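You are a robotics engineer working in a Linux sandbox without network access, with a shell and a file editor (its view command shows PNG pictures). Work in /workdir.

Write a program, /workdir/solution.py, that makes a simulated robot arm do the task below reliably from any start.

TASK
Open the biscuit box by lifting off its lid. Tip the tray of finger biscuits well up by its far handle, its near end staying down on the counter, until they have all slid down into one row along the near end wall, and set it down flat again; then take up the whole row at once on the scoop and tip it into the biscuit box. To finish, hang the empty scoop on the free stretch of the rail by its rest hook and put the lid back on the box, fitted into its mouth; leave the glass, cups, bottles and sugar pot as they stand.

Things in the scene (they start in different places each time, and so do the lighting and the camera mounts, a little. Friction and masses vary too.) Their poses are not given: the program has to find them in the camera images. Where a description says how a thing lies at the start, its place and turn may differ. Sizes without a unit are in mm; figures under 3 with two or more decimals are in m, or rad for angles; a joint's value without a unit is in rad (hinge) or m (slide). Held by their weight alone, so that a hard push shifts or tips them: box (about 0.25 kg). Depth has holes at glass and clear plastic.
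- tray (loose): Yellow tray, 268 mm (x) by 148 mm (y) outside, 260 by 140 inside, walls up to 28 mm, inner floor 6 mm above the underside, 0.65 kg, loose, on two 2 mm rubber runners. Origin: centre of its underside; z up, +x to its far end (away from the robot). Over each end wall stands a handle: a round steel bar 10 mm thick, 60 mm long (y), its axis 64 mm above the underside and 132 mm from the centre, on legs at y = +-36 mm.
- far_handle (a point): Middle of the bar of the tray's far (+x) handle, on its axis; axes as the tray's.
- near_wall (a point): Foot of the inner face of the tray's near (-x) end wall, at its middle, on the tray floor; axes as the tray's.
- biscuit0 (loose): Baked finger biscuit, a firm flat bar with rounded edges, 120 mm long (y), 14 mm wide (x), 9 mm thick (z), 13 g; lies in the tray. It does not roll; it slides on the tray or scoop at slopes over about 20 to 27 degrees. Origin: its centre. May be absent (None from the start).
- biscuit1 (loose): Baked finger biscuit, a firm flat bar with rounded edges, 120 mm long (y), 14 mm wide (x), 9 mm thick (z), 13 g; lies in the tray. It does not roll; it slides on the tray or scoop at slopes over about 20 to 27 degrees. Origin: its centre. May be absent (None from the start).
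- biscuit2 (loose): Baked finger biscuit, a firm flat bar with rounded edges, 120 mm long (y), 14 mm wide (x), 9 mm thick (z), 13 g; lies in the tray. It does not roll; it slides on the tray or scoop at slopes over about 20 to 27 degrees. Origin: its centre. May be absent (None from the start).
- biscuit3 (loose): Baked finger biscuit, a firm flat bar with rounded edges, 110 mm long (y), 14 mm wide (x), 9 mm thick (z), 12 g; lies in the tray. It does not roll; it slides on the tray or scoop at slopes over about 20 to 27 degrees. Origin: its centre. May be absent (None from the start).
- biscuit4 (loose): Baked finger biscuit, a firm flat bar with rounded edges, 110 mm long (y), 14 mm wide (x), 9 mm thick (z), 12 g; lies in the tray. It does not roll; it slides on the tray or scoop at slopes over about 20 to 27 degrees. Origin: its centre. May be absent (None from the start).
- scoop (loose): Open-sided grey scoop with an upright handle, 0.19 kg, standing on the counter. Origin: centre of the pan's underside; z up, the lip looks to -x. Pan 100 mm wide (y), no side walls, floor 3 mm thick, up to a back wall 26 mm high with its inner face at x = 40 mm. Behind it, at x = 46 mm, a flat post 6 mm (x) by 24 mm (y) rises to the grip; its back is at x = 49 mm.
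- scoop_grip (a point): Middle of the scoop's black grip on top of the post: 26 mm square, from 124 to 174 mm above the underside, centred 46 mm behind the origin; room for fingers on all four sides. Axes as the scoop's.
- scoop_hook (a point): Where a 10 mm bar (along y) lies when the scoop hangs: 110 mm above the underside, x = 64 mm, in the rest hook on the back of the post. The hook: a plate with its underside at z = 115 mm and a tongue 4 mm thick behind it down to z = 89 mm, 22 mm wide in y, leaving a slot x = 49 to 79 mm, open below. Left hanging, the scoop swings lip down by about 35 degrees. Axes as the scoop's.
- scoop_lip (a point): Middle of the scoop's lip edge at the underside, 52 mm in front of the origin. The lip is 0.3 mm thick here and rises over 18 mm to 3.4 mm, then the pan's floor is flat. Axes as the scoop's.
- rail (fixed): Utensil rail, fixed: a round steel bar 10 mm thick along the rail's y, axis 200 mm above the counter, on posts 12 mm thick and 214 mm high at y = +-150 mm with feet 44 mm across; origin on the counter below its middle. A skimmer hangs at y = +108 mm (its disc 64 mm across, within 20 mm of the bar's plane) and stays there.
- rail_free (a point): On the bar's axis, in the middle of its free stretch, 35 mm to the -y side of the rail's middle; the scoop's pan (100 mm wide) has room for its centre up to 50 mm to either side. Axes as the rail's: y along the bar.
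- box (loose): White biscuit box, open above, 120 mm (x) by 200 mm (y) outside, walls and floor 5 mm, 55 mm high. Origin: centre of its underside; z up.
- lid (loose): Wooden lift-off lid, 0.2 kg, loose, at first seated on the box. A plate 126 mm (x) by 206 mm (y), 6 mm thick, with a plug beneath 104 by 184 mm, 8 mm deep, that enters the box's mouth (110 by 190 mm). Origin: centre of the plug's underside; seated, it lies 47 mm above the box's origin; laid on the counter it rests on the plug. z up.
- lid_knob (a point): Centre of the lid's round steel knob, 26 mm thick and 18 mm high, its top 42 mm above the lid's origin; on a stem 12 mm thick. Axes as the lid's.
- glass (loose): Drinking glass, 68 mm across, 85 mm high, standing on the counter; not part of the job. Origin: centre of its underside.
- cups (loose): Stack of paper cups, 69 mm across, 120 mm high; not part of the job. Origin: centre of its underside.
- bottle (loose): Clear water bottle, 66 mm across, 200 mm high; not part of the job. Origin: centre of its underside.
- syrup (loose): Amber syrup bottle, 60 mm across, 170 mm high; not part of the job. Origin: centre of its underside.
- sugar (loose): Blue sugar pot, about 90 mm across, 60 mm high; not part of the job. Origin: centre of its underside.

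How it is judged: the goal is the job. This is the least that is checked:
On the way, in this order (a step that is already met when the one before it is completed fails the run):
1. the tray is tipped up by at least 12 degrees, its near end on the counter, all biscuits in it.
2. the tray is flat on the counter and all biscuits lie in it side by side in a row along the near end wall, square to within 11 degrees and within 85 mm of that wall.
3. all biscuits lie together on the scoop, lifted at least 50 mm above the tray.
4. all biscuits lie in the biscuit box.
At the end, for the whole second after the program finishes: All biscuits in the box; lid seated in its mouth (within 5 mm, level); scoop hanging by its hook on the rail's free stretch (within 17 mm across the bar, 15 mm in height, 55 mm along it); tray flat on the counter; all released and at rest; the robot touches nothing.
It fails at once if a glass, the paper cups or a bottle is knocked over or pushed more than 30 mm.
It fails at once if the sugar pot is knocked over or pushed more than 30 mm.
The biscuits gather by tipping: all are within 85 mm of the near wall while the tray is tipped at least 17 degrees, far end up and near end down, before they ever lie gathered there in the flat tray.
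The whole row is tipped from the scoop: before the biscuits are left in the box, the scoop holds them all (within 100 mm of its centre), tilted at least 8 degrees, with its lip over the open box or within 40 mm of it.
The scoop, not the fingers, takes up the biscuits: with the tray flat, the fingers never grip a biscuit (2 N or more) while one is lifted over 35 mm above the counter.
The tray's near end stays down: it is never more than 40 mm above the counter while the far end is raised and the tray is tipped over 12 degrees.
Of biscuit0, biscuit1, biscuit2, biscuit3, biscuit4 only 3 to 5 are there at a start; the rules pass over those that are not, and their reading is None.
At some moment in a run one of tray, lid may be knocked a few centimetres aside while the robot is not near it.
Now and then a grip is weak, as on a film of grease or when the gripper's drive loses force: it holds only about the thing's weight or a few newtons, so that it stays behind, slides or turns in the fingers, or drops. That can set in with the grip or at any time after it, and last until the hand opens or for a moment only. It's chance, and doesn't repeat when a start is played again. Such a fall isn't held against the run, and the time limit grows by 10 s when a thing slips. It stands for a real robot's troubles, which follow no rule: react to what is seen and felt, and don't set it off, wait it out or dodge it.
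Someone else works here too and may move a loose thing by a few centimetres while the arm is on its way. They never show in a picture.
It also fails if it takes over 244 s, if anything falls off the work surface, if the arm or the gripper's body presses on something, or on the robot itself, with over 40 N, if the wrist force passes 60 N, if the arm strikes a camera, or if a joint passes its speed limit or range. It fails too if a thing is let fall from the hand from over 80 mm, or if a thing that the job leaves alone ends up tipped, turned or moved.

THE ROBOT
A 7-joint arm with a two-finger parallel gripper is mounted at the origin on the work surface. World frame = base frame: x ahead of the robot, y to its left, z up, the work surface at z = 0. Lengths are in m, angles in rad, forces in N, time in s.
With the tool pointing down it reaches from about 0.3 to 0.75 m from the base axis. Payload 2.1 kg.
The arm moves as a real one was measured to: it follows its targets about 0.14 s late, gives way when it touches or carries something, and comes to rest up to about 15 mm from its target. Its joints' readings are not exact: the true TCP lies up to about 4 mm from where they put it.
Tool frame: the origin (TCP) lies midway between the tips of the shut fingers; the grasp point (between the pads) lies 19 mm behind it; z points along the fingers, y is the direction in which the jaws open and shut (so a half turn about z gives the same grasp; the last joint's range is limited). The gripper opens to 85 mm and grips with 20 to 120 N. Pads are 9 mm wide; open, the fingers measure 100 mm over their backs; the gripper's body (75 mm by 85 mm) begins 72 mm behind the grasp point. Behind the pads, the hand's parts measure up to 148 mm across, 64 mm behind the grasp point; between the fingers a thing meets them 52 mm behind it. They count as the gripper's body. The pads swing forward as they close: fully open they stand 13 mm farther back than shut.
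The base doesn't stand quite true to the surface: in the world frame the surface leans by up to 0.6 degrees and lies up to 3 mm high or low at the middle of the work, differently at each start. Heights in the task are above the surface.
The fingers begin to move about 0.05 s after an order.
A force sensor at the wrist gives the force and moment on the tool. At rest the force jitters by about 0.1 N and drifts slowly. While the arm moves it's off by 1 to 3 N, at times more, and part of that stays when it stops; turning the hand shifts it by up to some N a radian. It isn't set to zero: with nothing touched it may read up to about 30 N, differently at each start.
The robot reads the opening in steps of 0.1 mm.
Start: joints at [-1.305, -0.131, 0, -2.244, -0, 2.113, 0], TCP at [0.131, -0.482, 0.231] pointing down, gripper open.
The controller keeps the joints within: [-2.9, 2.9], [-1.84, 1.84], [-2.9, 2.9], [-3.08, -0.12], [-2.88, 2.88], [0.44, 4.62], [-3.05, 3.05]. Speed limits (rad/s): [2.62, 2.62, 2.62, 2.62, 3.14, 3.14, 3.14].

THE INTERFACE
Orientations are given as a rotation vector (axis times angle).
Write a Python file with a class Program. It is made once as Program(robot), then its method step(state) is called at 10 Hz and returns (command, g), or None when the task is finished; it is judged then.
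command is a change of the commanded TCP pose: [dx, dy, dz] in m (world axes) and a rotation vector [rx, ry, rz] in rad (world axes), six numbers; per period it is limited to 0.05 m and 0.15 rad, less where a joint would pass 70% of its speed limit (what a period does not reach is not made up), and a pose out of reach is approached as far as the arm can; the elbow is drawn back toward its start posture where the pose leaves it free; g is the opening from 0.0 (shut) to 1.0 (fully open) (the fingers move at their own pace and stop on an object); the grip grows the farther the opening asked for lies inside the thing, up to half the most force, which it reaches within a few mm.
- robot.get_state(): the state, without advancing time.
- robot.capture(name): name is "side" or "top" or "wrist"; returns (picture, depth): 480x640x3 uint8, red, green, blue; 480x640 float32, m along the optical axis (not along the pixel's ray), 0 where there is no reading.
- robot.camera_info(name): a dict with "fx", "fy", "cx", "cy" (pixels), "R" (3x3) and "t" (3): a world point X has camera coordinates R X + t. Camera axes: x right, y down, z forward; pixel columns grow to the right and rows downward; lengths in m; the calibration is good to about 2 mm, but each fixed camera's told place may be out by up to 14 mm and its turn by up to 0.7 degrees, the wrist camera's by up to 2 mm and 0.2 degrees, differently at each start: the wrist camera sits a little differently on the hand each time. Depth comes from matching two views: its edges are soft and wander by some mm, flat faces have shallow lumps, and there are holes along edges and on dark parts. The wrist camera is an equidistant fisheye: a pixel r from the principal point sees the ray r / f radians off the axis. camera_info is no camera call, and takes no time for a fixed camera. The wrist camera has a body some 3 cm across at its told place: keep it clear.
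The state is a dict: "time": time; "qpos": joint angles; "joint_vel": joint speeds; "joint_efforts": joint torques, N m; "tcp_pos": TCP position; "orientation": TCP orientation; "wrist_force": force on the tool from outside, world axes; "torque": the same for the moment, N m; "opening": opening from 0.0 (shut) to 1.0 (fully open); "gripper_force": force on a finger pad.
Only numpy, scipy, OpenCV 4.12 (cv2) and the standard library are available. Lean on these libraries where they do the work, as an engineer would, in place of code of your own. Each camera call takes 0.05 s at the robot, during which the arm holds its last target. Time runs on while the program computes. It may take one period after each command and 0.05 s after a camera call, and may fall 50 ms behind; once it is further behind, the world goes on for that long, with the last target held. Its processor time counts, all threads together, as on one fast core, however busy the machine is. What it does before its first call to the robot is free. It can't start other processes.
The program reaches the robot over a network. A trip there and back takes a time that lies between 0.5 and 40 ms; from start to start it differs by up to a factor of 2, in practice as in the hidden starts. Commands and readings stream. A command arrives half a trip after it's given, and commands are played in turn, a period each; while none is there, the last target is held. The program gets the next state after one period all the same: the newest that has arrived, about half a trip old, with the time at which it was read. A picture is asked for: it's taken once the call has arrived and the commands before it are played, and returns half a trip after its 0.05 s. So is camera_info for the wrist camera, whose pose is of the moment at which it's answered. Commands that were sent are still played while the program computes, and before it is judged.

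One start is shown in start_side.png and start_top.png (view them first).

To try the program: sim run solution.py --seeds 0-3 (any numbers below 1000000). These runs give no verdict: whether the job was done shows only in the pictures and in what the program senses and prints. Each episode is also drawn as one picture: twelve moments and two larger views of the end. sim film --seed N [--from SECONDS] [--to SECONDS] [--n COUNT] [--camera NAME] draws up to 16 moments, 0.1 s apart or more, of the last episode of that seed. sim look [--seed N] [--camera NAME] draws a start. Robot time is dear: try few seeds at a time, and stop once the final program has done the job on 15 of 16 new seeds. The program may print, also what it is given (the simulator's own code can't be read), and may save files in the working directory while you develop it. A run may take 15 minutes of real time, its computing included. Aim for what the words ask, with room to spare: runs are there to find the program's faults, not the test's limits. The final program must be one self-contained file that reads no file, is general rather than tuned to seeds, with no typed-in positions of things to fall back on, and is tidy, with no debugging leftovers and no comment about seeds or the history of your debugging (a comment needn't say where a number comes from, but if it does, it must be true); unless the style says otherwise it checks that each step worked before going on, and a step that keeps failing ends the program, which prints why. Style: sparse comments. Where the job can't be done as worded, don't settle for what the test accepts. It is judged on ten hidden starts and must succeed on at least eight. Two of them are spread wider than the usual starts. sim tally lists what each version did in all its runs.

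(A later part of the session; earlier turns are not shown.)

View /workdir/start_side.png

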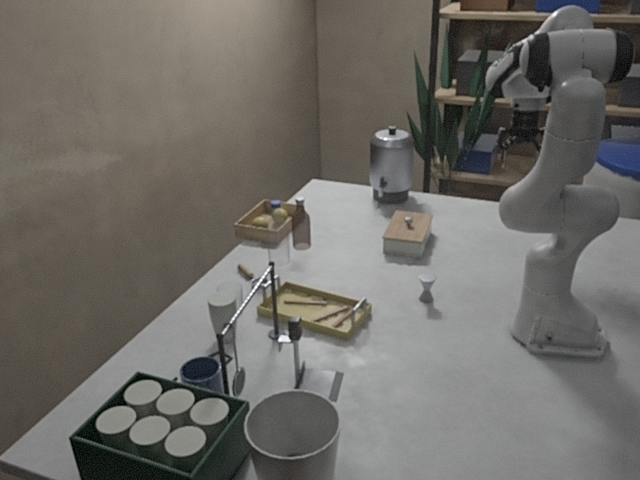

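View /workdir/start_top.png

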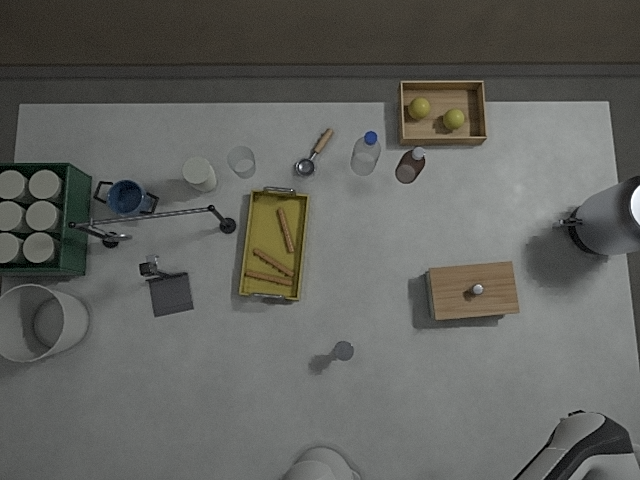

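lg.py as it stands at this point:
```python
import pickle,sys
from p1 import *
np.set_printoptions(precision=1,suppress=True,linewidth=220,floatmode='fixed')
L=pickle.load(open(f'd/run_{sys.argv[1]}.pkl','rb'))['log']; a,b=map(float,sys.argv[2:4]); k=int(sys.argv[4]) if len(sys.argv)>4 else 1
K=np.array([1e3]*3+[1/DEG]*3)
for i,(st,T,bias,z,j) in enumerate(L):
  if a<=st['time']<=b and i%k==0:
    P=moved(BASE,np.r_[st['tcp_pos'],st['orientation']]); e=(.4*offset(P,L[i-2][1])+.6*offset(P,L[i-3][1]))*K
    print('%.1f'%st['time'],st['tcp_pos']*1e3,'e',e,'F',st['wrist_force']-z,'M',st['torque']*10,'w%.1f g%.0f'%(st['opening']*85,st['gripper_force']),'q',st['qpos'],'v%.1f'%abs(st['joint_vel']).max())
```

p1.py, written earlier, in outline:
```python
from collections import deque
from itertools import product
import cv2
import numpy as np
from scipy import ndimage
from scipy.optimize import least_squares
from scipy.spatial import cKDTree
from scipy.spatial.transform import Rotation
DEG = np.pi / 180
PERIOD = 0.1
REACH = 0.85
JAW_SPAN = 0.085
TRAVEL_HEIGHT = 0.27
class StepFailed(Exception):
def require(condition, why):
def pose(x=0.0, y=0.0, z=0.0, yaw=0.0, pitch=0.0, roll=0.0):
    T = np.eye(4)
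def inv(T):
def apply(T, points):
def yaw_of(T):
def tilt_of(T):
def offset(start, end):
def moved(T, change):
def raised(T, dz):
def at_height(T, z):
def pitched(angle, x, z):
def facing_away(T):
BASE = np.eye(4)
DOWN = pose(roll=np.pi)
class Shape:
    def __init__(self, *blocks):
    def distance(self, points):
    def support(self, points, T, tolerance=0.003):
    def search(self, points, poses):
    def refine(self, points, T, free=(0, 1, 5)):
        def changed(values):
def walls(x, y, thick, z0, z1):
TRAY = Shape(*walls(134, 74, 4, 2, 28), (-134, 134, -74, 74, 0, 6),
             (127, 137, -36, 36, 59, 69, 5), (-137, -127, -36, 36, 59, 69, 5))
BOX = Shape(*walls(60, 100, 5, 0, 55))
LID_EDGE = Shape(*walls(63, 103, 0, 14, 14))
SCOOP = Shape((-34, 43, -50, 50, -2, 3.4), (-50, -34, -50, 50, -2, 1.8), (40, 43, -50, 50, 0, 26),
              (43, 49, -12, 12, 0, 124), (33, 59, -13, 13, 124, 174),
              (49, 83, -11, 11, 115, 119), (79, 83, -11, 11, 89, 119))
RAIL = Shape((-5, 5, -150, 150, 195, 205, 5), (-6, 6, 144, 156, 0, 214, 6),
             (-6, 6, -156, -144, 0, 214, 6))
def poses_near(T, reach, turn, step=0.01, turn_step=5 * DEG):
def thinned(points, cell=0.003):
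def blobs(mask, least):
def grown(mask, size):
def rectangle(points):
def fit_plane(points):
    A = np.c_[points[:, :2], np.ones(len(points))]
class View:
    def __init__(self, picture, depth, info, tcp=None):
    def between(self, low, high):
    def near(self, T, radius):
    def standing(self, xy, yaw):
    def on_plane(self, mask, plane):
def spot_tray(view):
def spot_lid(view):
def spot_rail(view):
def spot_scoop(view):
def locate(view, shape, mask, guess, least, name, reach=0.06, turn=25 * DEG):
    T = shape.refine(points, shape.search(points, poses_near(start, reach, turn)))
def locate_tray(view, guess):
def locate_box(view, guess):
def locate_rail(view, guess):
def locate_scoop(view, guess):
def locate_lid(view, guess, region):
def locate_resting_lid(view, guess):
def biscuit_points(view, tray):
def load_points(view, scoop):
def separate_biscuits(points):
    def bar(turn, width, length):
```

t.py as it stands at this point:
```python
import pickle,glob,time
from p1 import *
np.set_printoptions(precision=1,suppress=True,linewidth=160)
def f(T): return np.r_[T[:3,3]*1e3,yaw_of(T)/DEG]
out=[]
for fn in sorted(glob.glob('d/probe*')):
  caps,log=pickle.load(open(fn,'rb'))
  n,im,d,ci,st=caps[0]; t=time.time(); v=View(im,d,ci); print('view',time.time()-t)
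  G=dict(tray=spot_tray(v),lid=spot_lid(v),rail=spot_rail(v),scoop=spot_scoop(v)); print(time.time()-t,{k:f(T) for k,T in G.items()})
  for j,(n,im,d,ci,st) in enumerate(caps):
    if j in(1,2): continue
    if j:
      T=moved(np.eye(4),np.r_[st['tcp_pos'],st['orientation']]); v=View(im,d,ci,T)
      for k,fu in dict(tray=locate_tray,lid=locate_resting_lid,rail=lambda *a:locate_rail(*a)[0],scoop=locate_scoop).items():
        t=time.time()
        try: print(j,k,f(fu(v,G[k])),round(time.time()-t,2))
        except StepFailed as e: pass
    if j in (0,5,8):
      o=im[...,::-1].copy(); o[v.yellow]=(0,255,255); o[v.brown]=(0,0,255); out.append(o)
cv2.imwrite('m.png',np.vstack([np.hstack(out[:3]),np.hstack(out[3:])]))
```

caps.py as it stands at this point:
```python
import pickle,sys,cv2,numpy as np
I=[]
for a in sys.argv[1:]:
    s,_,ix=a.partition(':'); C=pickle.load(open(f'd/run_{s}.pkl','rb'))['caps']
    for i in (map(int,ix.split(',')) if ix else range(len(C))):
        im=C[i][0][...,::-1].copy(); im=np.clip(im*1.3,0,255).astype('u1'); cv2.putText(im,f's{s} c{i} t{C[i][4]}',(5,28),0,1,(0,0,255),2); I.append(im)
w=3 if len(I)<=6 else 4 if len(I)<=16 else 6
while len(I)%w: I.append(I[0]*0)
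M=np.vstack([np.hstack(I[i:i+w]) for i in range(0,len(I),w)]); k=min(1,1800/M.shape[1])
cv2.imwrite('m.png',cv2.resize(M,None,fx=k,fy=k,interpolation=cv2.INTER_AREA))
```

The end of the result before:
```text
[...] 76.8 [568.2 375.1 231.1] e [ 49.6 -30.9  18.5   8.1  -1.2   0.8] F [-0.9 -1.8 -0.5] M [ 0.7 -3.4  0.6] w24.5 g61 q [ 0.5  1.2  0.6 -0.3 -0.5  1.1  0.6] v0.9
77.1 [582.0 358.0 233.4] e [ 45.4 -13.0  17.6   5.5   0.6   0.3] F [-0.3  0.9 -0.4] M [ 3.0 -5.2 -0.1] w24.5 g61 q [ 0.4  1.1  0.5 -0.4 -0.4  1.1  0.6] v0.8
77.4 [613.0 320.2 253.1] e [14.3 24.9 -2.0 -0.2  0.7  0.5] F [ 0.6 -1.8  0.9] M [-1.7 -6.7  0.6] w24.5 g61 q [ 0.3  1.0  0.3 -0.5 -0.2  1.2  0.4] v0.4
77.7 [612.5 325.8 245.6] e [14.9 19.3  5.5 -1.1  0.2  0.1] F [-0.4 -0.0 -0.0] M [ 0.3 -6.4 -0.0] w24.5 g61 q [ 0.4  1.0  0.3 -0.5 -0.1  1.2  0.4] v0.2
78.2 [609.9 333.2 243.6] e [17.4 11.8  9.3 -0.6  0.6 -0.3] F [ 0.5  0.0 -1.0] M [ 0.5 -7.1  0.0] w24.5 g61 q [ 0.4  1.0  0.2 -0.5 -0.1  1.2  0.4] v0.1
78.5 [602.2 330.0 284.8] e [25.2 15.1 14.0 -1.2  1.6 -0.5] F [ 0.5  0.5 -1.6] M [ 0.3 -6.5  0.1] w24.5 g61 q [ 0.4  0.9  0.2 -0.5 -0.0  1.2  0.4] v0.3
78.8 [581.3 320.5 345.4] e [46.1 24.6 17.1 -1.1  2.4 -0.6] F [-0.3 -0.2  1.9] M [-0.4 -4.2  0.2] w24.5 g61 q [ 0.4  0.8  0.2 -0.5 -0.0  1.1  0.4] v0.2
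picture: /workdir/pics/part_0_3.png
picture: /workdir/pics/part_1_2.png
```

```bash
cd /workdir; python3 lg.py 3 108.6 112.3 2; python3 lg.py 3 27 35.3 4; python3 lg.py 2 57 64 3| cut -c1-130; cat > t.py <<'E'
import pickle
from p1 import *
def fk(q):
    T=np.eye(4); O=[]
    for (a,d,al),t in zip([(0,.333,0),(0,0,-1),(0,.316,1),(.0825,0,1),(-.0825,.384,-1),(0,0,1),(.088,0,1)],q):
        T=T@pose(a,roll=al*np.pi/2)@pose(z=d,yaw=t); O.append(T)
    return O
D=pickle.load(open('d/run_3.pkl','rb')); st=D['log'][300][0]; print(apply(inv(fk(st['qpos'])[-1]),st['tcp_pos']))
def area(p): return len(thinned(p*[1,1,0],.002))*4
for s,ix in((1,(5,9)),(2,(5,8)),(3,(5,8))):
  C=pickle.load(open(f'd/run_{s}.pkl','rb'))['caps']; t=spot_tray(View(*C[0][:4]))
  for i in ix:
    v=View(*C[i][:4]); t=locate_tray(v,t); p=biscuit_points(v,t); print(s,i,area(p),np.percentile(p[:,0],[1,99.5])+.13,np.percentile(p[:,2],[50,99]))
  if s>1:
    v=View(*C[14][:4]); sc=locate_held_scoop(v,v.tcp@inv(pose(0.046, 0, 0.146, pitch=18*DEG) @ pose(z=-0.019) @ DOWN)); p=load_points(v,sc); print('load',area(p),np.percentile(p[:,0],[1,99.5]))
    v=View(*C[7][:4]); t2=TRAY.refine(thinned(v.points[v.warm&v.near(t,.2)]),t@pose(z=-.002)@pitched(-48*DEG,-.134,.002),range(6)); p=biscuit_points(v,t2); print('tilt',tilt_of(t2)/DEG,apply(inv(t)@t2,[-.134,0,.002]),area(p),np.percentile(p[:,0],[1,99.5])+.13)
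E
python3 t.py; python3 caps.py 2:7,8,14,16,18,21
```

View /workdir/pics/part_1_2.png

```text
108.7 [533.7 341.4 113.3] e [-10.5  -6.7   5.6  -0.7  -1.3  -1.0] F [-0.6 -0.2 -0.0] M [-0.1  0.3 -0.0] w22.8 g62 q [ 0.6  0.4 -0.0 -1.9  0.0  2.3  0.4] v0.4
108.9 [521.6 337.1 113.8] e [-1.3 -2.8 -0.6 -0.9 -0.9 -0.4] F [-0.2  0.0 -0.3] M [-0.2  0.1  0.0] w22.8 g62 q [ 0.6  0.4 -0.0 -1.9  0.0  2.3  0.4] v0.3
109.1 [516.3 333.0 108.3] e [ 4.1  1.3 -2.0 -0.5 -0.4  0.0] F [ 0.3 -0.3 -0.4] M [-0.3  0.3  0.1] w22.8 g62 q [ 0.6  0.3 -0.0 -2.0  0.0  2.3  0.5] v0.1
109.3 [515.5 332.1 105.3] e [ 4.9  2.2 -1.2 -0.1 -0.0  0.1] F [ 0.4 -0.0 -0.3] M [-0.0  0.1  0.1] w22.8 g62 q [ 0.6  0.3 -0.0 -2.0  0.0  2.3  0.5] v0.0
109.5 [516.2 332.1 105.3] e [ 4.2  2.3 -4.2 -0.0  0.2  0.1] F [ 0.3 -0.0 -0.3] M [0.1 0.2 0.1] w22.8 g62 q [ 0.6  0.3 -0.0 -2.0  0.0  2.3  0.5] v0.0
109.7 [516.7 332.3 103.7] e [ 3.7  2.0 -5.6 -0.0  0.2  0.1] F [0.2 0.1 0.1] M [-0.1  0.0  0.0] w22.8 g62 q [ 0.6  0.3 -0.0 -2.0  0.0  2.3  0.5] v0.0
109.9 [516.9 332.3  96.7] e [ 3.4  2.0 -1.6  0.0  0.2  0.1] F [ 0.3 -0.4  0.1] M [0.1 0.2 0.1] w22.8 g62 q [ 0.6  0.4 -0.0 -2.0  0.0  2.3  0.5] v0.1
110.1 [517.1 332.3  89.2] e [3.3 2.0 2.9 0.2 0.0 0.1] F [ 0.4 -0.4 -0.5] M [-0.1  0.1  0.1] w22.8 g62 q [ 0.6  0.4 -0.0 -2.0  0.0  2.4  0.5] v0.1
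110.3 [518.7 333.3  86.6] e [1.7 1.0 2.6 0.2 0.0 0.1] F [ 0.5 -0.1 -0.5] M [ 0.1 -0.0  0.2] w22.8 g62 q [ 0.6  0.4 -0.0 -2.0  0.0  2.4  0.5] v0.0
110.5 [520.8 334.7  86.4] e [-0.4 -0.3 -0.3  0.1  0.1  0.1] F [ 0.4 -0.2 -0.1] M [0.1 0.0 0.1] w22.8 g62 q [ 0.6  0.4 -0.0 -2.0  0.0  2.4  0.5] v0.0
110.7 [521.2 334.9  84.6] e [-0.9 -0.6 -1.5  0.1  0.1  0.1] F [ 0.6 -0.1  0.0] M [0.1 0.1 0.1] w22.8 g62 q [ 0.6  0.4 -0.0 -2.0  0.0  2.4  0.5] v0.0
110.9 [521.4 334.9  81.0] e [-1.0 -0.6 -0.8  0.2  0.1  0.1] F [ 0.2 -0.4  0.0] M [0.1 0.1 0.1] w22.8 g62 q [ 0.6  0.4 -0.0 -2.0  0.0  2.4  0.5] v0.0
111.1 [521.6 335.0  76.9] e [-1.2 -0.7  0.2  0.2  0.1  0.1] F [ 0.6 -0.2 -0.1] M [0.1 0.1 0.0] w22.8 g62 q [ 0.6  0.4 -0.0 -2.0  0.0  2.4  0.5] v0.0
111.3 [521.8 335.1  73.8] e [-1.4 -0.8  0.3  0.2  0.1  0.1] F [ 0.4 -0.2 -0.3] M [0.1 0.0 0.1] w22.8 g62 q [ 0.6  0.4 -0.0 -2.0  0.0  2.4  0.5] v0.0
111.5 [522.1 335.2  71.4] e [-1.7 -0.9 -0.3  0.2  0.1  0.1] F [0.5 0.1 0.0] M [0.1 0.1 0.1] w22.8 g62 q [ 0.6  0.4 -0.0 -2.0  0.0  2.4  0.5] v0.0
111.7 [522.4 335.1  68.9] e [-2.1 -0.8 -0.8  0.2  0.1  0.1] F [0.3 0.1 0.0] M [0.2 0.1 0.1] w22.8 g62 q [ 0.6  0.4 -0.0 -2.0  0.0  2.4  0.5] v0.0
111.9 [522.6 335.0  65.9] e [-2.3 -0.6 -0.8  0.1  0.1  0.1] F [ 0.5 -0.3  0.9] M [ 0.4 -0.3  0.2] w22.8 g62 q [ 0.6  0.4 -0.0 -2.0  0.0  2.4  0.5] v0.0
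112.1 [522.9 335.2  65.9] e [-2.5 -0.9 -3.8  0.1  0.2  0.1] F [-0.3 -0.6  4.2] M [-2.2  2.2  0.2] w22.8 g62 q [ 0.6  0.4 -0.0 -2.0  0.0  2.4  0.5] v0.0
27.1 [707.7  85.9  47.1] e [-0.4 -0.1  1.0  0.0 -0.0 -0.0] F [-2.0  0.0  1.0] M [-0.5  4.2  0.6] w6.1 g59 q [ 0.1  0.7 -0.0 -1.5  0.0  2.2  1.3] v0.0
27.5 [707.7  85.9  47.3] e [-1.6 -0.6  5.9 -0.0 -0.0  0.0] F [-1.1  0.5 -2.8] M [0.7 2.0 0.8] w6.1 g59 q [ 0.1  0.7 -0.0 -1.5  0.0  2.2  1.3] v0.0
27.9 [707.5  81.4  69.7] e [-9.8  0.3 10.5  0.0  0.0  0.3] F [-0.3  0.7 -6.3] M [ 0.3 -0.8  0.3] w6.1 g59 q [ 0.1  0.7 -0.0 -1.5  0.0  2.2  1.3] v0.3
28.3 [690.5  72.9 123.1] e [-12.2   0.5   0.9   0.2   0.1   1.0] F [-0.8  0.1 -6.0] M [ 1.0 -2.7  0.7] w6.1 g58 q [ 0.1  0.5 -0.0 -1.7  0.0  2.2  1.3] v0.5
28.7 [659.7  58.6 169.5] e [-11.4   2.3  -0.2   0.6  -0.1   0.9] F [ 0.2  1.1 -6.0] M [ 1.0 -1.3  0.5] w6.1 g59 q [ 0.1  0.3 -0.0 -1.9  0.1  2.4  1.2] v0.7
29.1 [620.3  45.8 201.5] e [-4.4  1.5  1.4  0.1 -0.8  0.5] F [ 0.2 -0.1 -6.6] M [-2.1  3.0  0.5] w6.1 g58 q [ 0.1  0.1 -0.0 -2.2  0.2  2.5  1.1] v0.6
29.5 [589.1  38.8 215.1] e [ 4.2 -0.8  5.3  0.1 -1.4  0.1] F [-0.9  0.3 -7.1] M [-3.0  6.7  0.6] w6.1 g58 q [ 0.0 -0.1 -0.0 -2.4  0.3  2.6  1.0] v0.3
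29.9 [585.1  34.0 222.5] e [ 3.5  2.0  1.1  0.2 -0.3  0.1] F [ 0.3 -0.3 -6.7] M [-3.6  7.3  0.4] w6.1 g58 q [ 0.0 -0.1 -0.0 -2.4  0.3  2.7  0.9] v0.1
30.3 [586.8  34.0 223.9] e [ 1.7  2.0 -0.3  0.1  0.1  0.1] F [-0.3 -0.1 -6.7] M [-3.7  7.8  0.4] w6.1 g58 q [ 0.0 -0.1 -0.0 -2.4  0.3  2.7  0.9] v0.0
30.7 [586.7  36.5 223.9] e [ 1.9 -0.5 -0.3  0.1  0.1 -0.1] F [-0.2  0.2 -6.7] M [-3.3  7.9  0.5] w6.1 g58 q [ 0.0 -0.1 -0.0 -2.4  0.3  2.7  0.9] v0.0
31.1 [586.7  35.7 223.9] e [ 1.8  0.3 -0.3  0.0  0.1 -0.1] F [-0.0 -0.1 -0.1] M [-3.8  7.8  0.5] w6.1 g58 q [ 0.1 -0.1 -0.0 -2.4  0.3  2.7  0.9] v0.0
31.6 [587.9  38.1 224.3] e [ 3.7 -0.9 -2.8 -0.4  0.6 -0.3] F [-0.4 -0.0 -0.1] M [-3.9  7.9  0.4] w6.1 g58 q [ 0.1 -0.1 -0.0 -2.4  0.3  2.7  0.9] v0.1
32.0 [604.3  44.9 212.9] e [ 4.0 -0.7 -3.6 -0.5  0.4 -0.5] F [-0.2 -0.4 -0.0] M [-3.2  5.2  0.4] w6.1 g58 q [ 0.1 -0.0 -0.0 -2.3  0.2  2.6  1.0] v0.4
32.4 [633.1  57.3 187.2] e [ 1.5 -2.1 -2.2 -0.6  0.4 -0.3] F [-0.2 -0.3  0.7] M [-1.4  1.9  0.3] w6.1 g58 q [ 0.1  0.2 -0.0 -2.1  0.1  2.5  1.1] v0.6
32.8 [662.0  69.0 153.3] e [ 0.3 -2.3 -2.9 -0.8  0.5 -0.3] F [-0.7  0.4  2.0] M [-0.6  0.9  0.4] w6.0 g59 q [ 0.1  0.4 -0.0 -1.9  0.1  2.3  1.2] v0.5
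33.2 [685.5  78.2 114.8] e [-1.1 -2.1 -2.8 -0.7  0.4 -0.2] F [-0.9 -0.2  2.7] M [-0.6  2.0  0.3] w6.0 g59 q [ 0.1  0.5 -0.0 -1.7  0.0  2.2  1.3] v0.4
33.6 [699.5  82.9  83.1] e [-1.6 -1.2 -3.2 -0.4  0.2 -0.1] F [ 0.1 -0.1  5.1] M [-0.5  2.5  0.2] w6.0 g59 q [ 0.1  0.6 -0.0 -1.6  0.0  2.2  1.3] v0.2
34.0 [704.8  85.0  66.8] e [-1.4 -0.9 -3.8 -0.1 -0.1 -0.0] F [0.3 0.0 0.1] M [ 0.9 -0.2  0.4] w6.0 g59 q [ 0.1  0.7 -0.0 -1.5  0.0  2.2  1.3] v0.1
34.4 [706.9  85.5  59.8] e [ 0.4  0.3 -1.3  0.0 -0.1  0.0] F [0.3 0.1 0.6] M [1.0 0.5 0.4] w6.0 g59 q [ 0.1  0.7 -0.0 -1.5  0.0  2.2  1.3] v0.1
34.8 [709.2  86.1  51.3] e [-1.9 -0.3 -0.7  0.0  0.3  0.0] F [1.2 0.5 0.9] M [ 2.0 -1.9  0.3] w6.0 g59 q [ 0.1  0.7 -0.0 -1.5  0.0  2.2  1.3] v0.0
35.2 [710.2  86.3  48.1] e [-2.8 -0.5 -2.8  0.0  0.4 -0.0] F [-1.9 -1.2  1.1] M [-0.3  0.5  0.6] w11.9 g0 q [ 0.1  0.7 -0.0 -1.5  0.0  2.2  1.3] v0.0
57.1 [557.6  98.7 168.3] e [ 9.2  2.6 -2.6  0.1 -0.0  0.1] F [0.3 0.1 0.7] M [ 5.0 -3.4 -0.4] w24.5 g59 q [ 0.1  0.3  0.1 -1.8 -0.
57.4 [560.6 100.6 161.6] e [ 6.1  1.1 -0.2  0.0  0.1  0.0] F [-0.1 -0.1  1.0] M [ 5.0 -3.0 -0.4] w24.5 g59 q [ 0.1  0.4  0.1 -1.7 
57.7 [566.6 101.9 156.0] e [ 0.0 -0.2 -0.6 -0.0  0.1 -0.0] F [-0.0  0.2  0.8] M [ 4.9 -3.3 -0.4] w24.5 g59 q [ 0.1  0.4  0.0 -1.7 
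58.0 [568.8 102.0 148.6] e [-2.2 -0.3  0.8 -0.0 -0.1 -0.0] F [-0.5 -0.1  0.7] M [ 4.9 -3.2 -0.4] w24.5 g59 q [ 0.1  0.4  0.0 -1.7 
58.3 [569.9 102.4 144.6] e [-3.2 -0.7 -1.2 -0.0 -0.0 -0.0] F [-0.1  0.2  0.8] M [ 4.9 -3.1 -0.4] w24.5 g59 q [ 0.1  0.4  0.0 -1.7 
58.6 [570.2 102.5 139.0] e [-3.5 -0.8 -1.6 -0.0  0.0 -0.0] F [0.7 0.7 2.8] M [ 5.5 -3.5 -0.5] w24.5 g59 q [ 0.1  0.4  0.0 -1.7 -0.
58.9 [570.1 102.6 138.3] e [-3.4 -0.9 -4.1  0.0  0.1 -0.0] F [0.7 0.8 6.6] M [ 3.4  2.1 -0.8] w24.5 g60 q [ 0.1  0.4  0.0 -1.7 -0.
59.2 [563.6 100.4 138.5] e [-6.1 -1.3  1.7  0.0  0.0 -0.0] F [0.9 0.8 5.0] M [ 4.0 -1.3 -0.3] w24.5 g59 q [ 0.1  0.4  0.0 -1.8 -0.
59.5 [546.5  95.5 138.1] e [-0.7  0.3  3.9  0.1 -0.2 -0.0] F [0.5 0.4 3.7] M [ 3.8 -1.7 -0.3] w24.5 g59 q [ 0.1  0.3  0.0 -1.8 -0.
59.8 [532.4  92.1 138.2] e [ 1.9  0.6  4.6  0.1 -0.1 -0.0] F [1.0 0.3 3.5] M [ 4.0 -2.2 -0.3] w24.5 g59 q [ 0.1  0.3  0.0 -1.9 -0.
60.1 [522.8  89.6 138.4] e [ 0.9  0.1  4.9  0.0 -0.0 -0.0] F [0.3 0.5 3.1] M [ 4.3 -2.4 -0.2] w24.5 g59 q [ 0.1  0.3  0.0 -1.9 -0.
60.4 [519.0  88.4 138.4] e [ 0.4  0.0  5.1 -0.0  0.0  0.0] F [0.9 0.4 3.4] M [ 4.3 -2.6 -0.4] w24.5 g59 q [ 0.1  0.3  0.0 -2.0 -0.
60.7 [515.7  87.4 138.4] e [-0.6 -0.1  5.3 -0.0  0.0  0.0] F [0.8 0.5 3.3] M [ 4.4 -3.0 -0.4] w24.5 g59 q [ 0.1  0.3  0.0 -2.0 -0.
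61.0 [510.9  86.0 138.3] e [-0.2  0.0  5.6  0.0 -0.0 -0.0] F [0.5 0.4 2.8] M [ 4.4 -3.0 -0.2] w24.5 g59 q [ 0.1  0.2  0.0 -2.0 -0.
61.3 [506.9  84.9 138.6] e [-0.5 -0.1  5.3 -0.0  0.1 -0.0] F [1.4 0.6 3.0] M [ 5.1 -5.1 -0.2] w24.5 g59 q [ 0.1  0.2  0.0 -2.0 -0.
61.6 [505.2  84.5 139.4] e [-3.1 -0.9  4.6 -0.1  0.5 -0.1] F [2.2 0.8 3.2] M [ 6.4 -9.2  0.1] w24.5 g59 q [ 0.1  0.2  0.0 -2.0 -0.
61.9 [503.8  84.2 140.0] e [-2.4 -0.7  1.9 -0.2  0.7 -0.1] F [3.0 1.1 2.4] M [  7.9 -13.8   0.4] w24.5 g59 q [ 0.1  0.2  0.0 -2.0 
62.2 [502.6  84.1 139.9] e [ 7.0  1.7 -0.8 -0.4  1.3 -0.1] F [ 2.6  0.8 -1.6] M [ 10.3 -19.6   0.3] w24.5 g59 q [ 0.1  0.2  0.0 -2
62.5 [506.2  86.8 135.3] e [11.2  1.2  4.4 -0.6 -0.1 -0.2] F [ 1.7  0.4 -0.7] M [  7.3 -13.3   0.3] w24.5 g60 q [ 0.2  0.3  0.0 -1
62.8 [517.4  90.5 139.9] e [ 8.8 -0.1  0.1 -0.8 -1.1 -0.3] F [0.6 0.4 0.1] M [ 5.9 -7.5 -0.4] w24.5 g60 q [ 0.2  0.4  0.0 -1.8 -0.
63.1 [530.0  94.1 138.9] e [ 2.6 -2.0  1.0 -0.9 -0.7  0.0] F [0.1 0.0 0.7] M [ 5.8 -7.3 -0.5] w24.5 g60 q [ 0.2  0.5  0.0 -1.7 -0.
63.4 [537.6  95.5 138.2] e [-2.6 -2.7  1.8 -0.5 -0.1  0.2] F [ 0.0 -0.3  0.0] M [ 5.9 -7.3 -0.5] w24.5 g60 q [ 0.2  0.5  0.0 -1.6 
63.7 [543.5  95.3 146.4] e [-0.2 -0.2 -1.9  0.0  0.1  0.1] F [0.1 0.2 0.5] M [ 6.0 -7.1 -0.4] w24.5 g60 q [ 0.2  0.5  0.0 -1.6 -0.
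64.0 [551.6  97.0 150.6] e [ 0.7  0.6 -1.1  0.1  0.1  0.0] F [0.0 0.2 0.1] M [ 6.2 -7.4 -0.6] w24.5 g59 q [ 0.2  0.5  0.0 -1.5 -0.
[-7.49400542e-16 -5.55111512e-16  2.98426000e-01]
1 5 4896 [0.03049984 0.19425156] [0.01453385 0.01576647]
1 9 4928 [0.00013306 0.04195478] [0.0145985  0.04275814]
2 5 4844 [0.02503401 0.22208228] [0.01451807 0.01578546]
2 8 4864 [0.00024587 0.04171967] [0.01455438 0.03721124]
load 5096 [-0.04822265  0.0422187 ]
tilt 48.10343442214646 [-0.13823183 -0.00398827  0.00272273] 4884 [0.00063271 0.0419822 ]
3 5 7924 [0.03678283 0.22677868] [0.01450312 0.01575685]
3 8 7972 [0.00043051 0.06885584] [0.0144392  0.03211946]
load 5872 [-0.04118769  0.02070834]
tilt 46.033897735294744 [-0.14675182 -0.00341401  0.00915053] 7732 [0.00111418 0.06605916]
```

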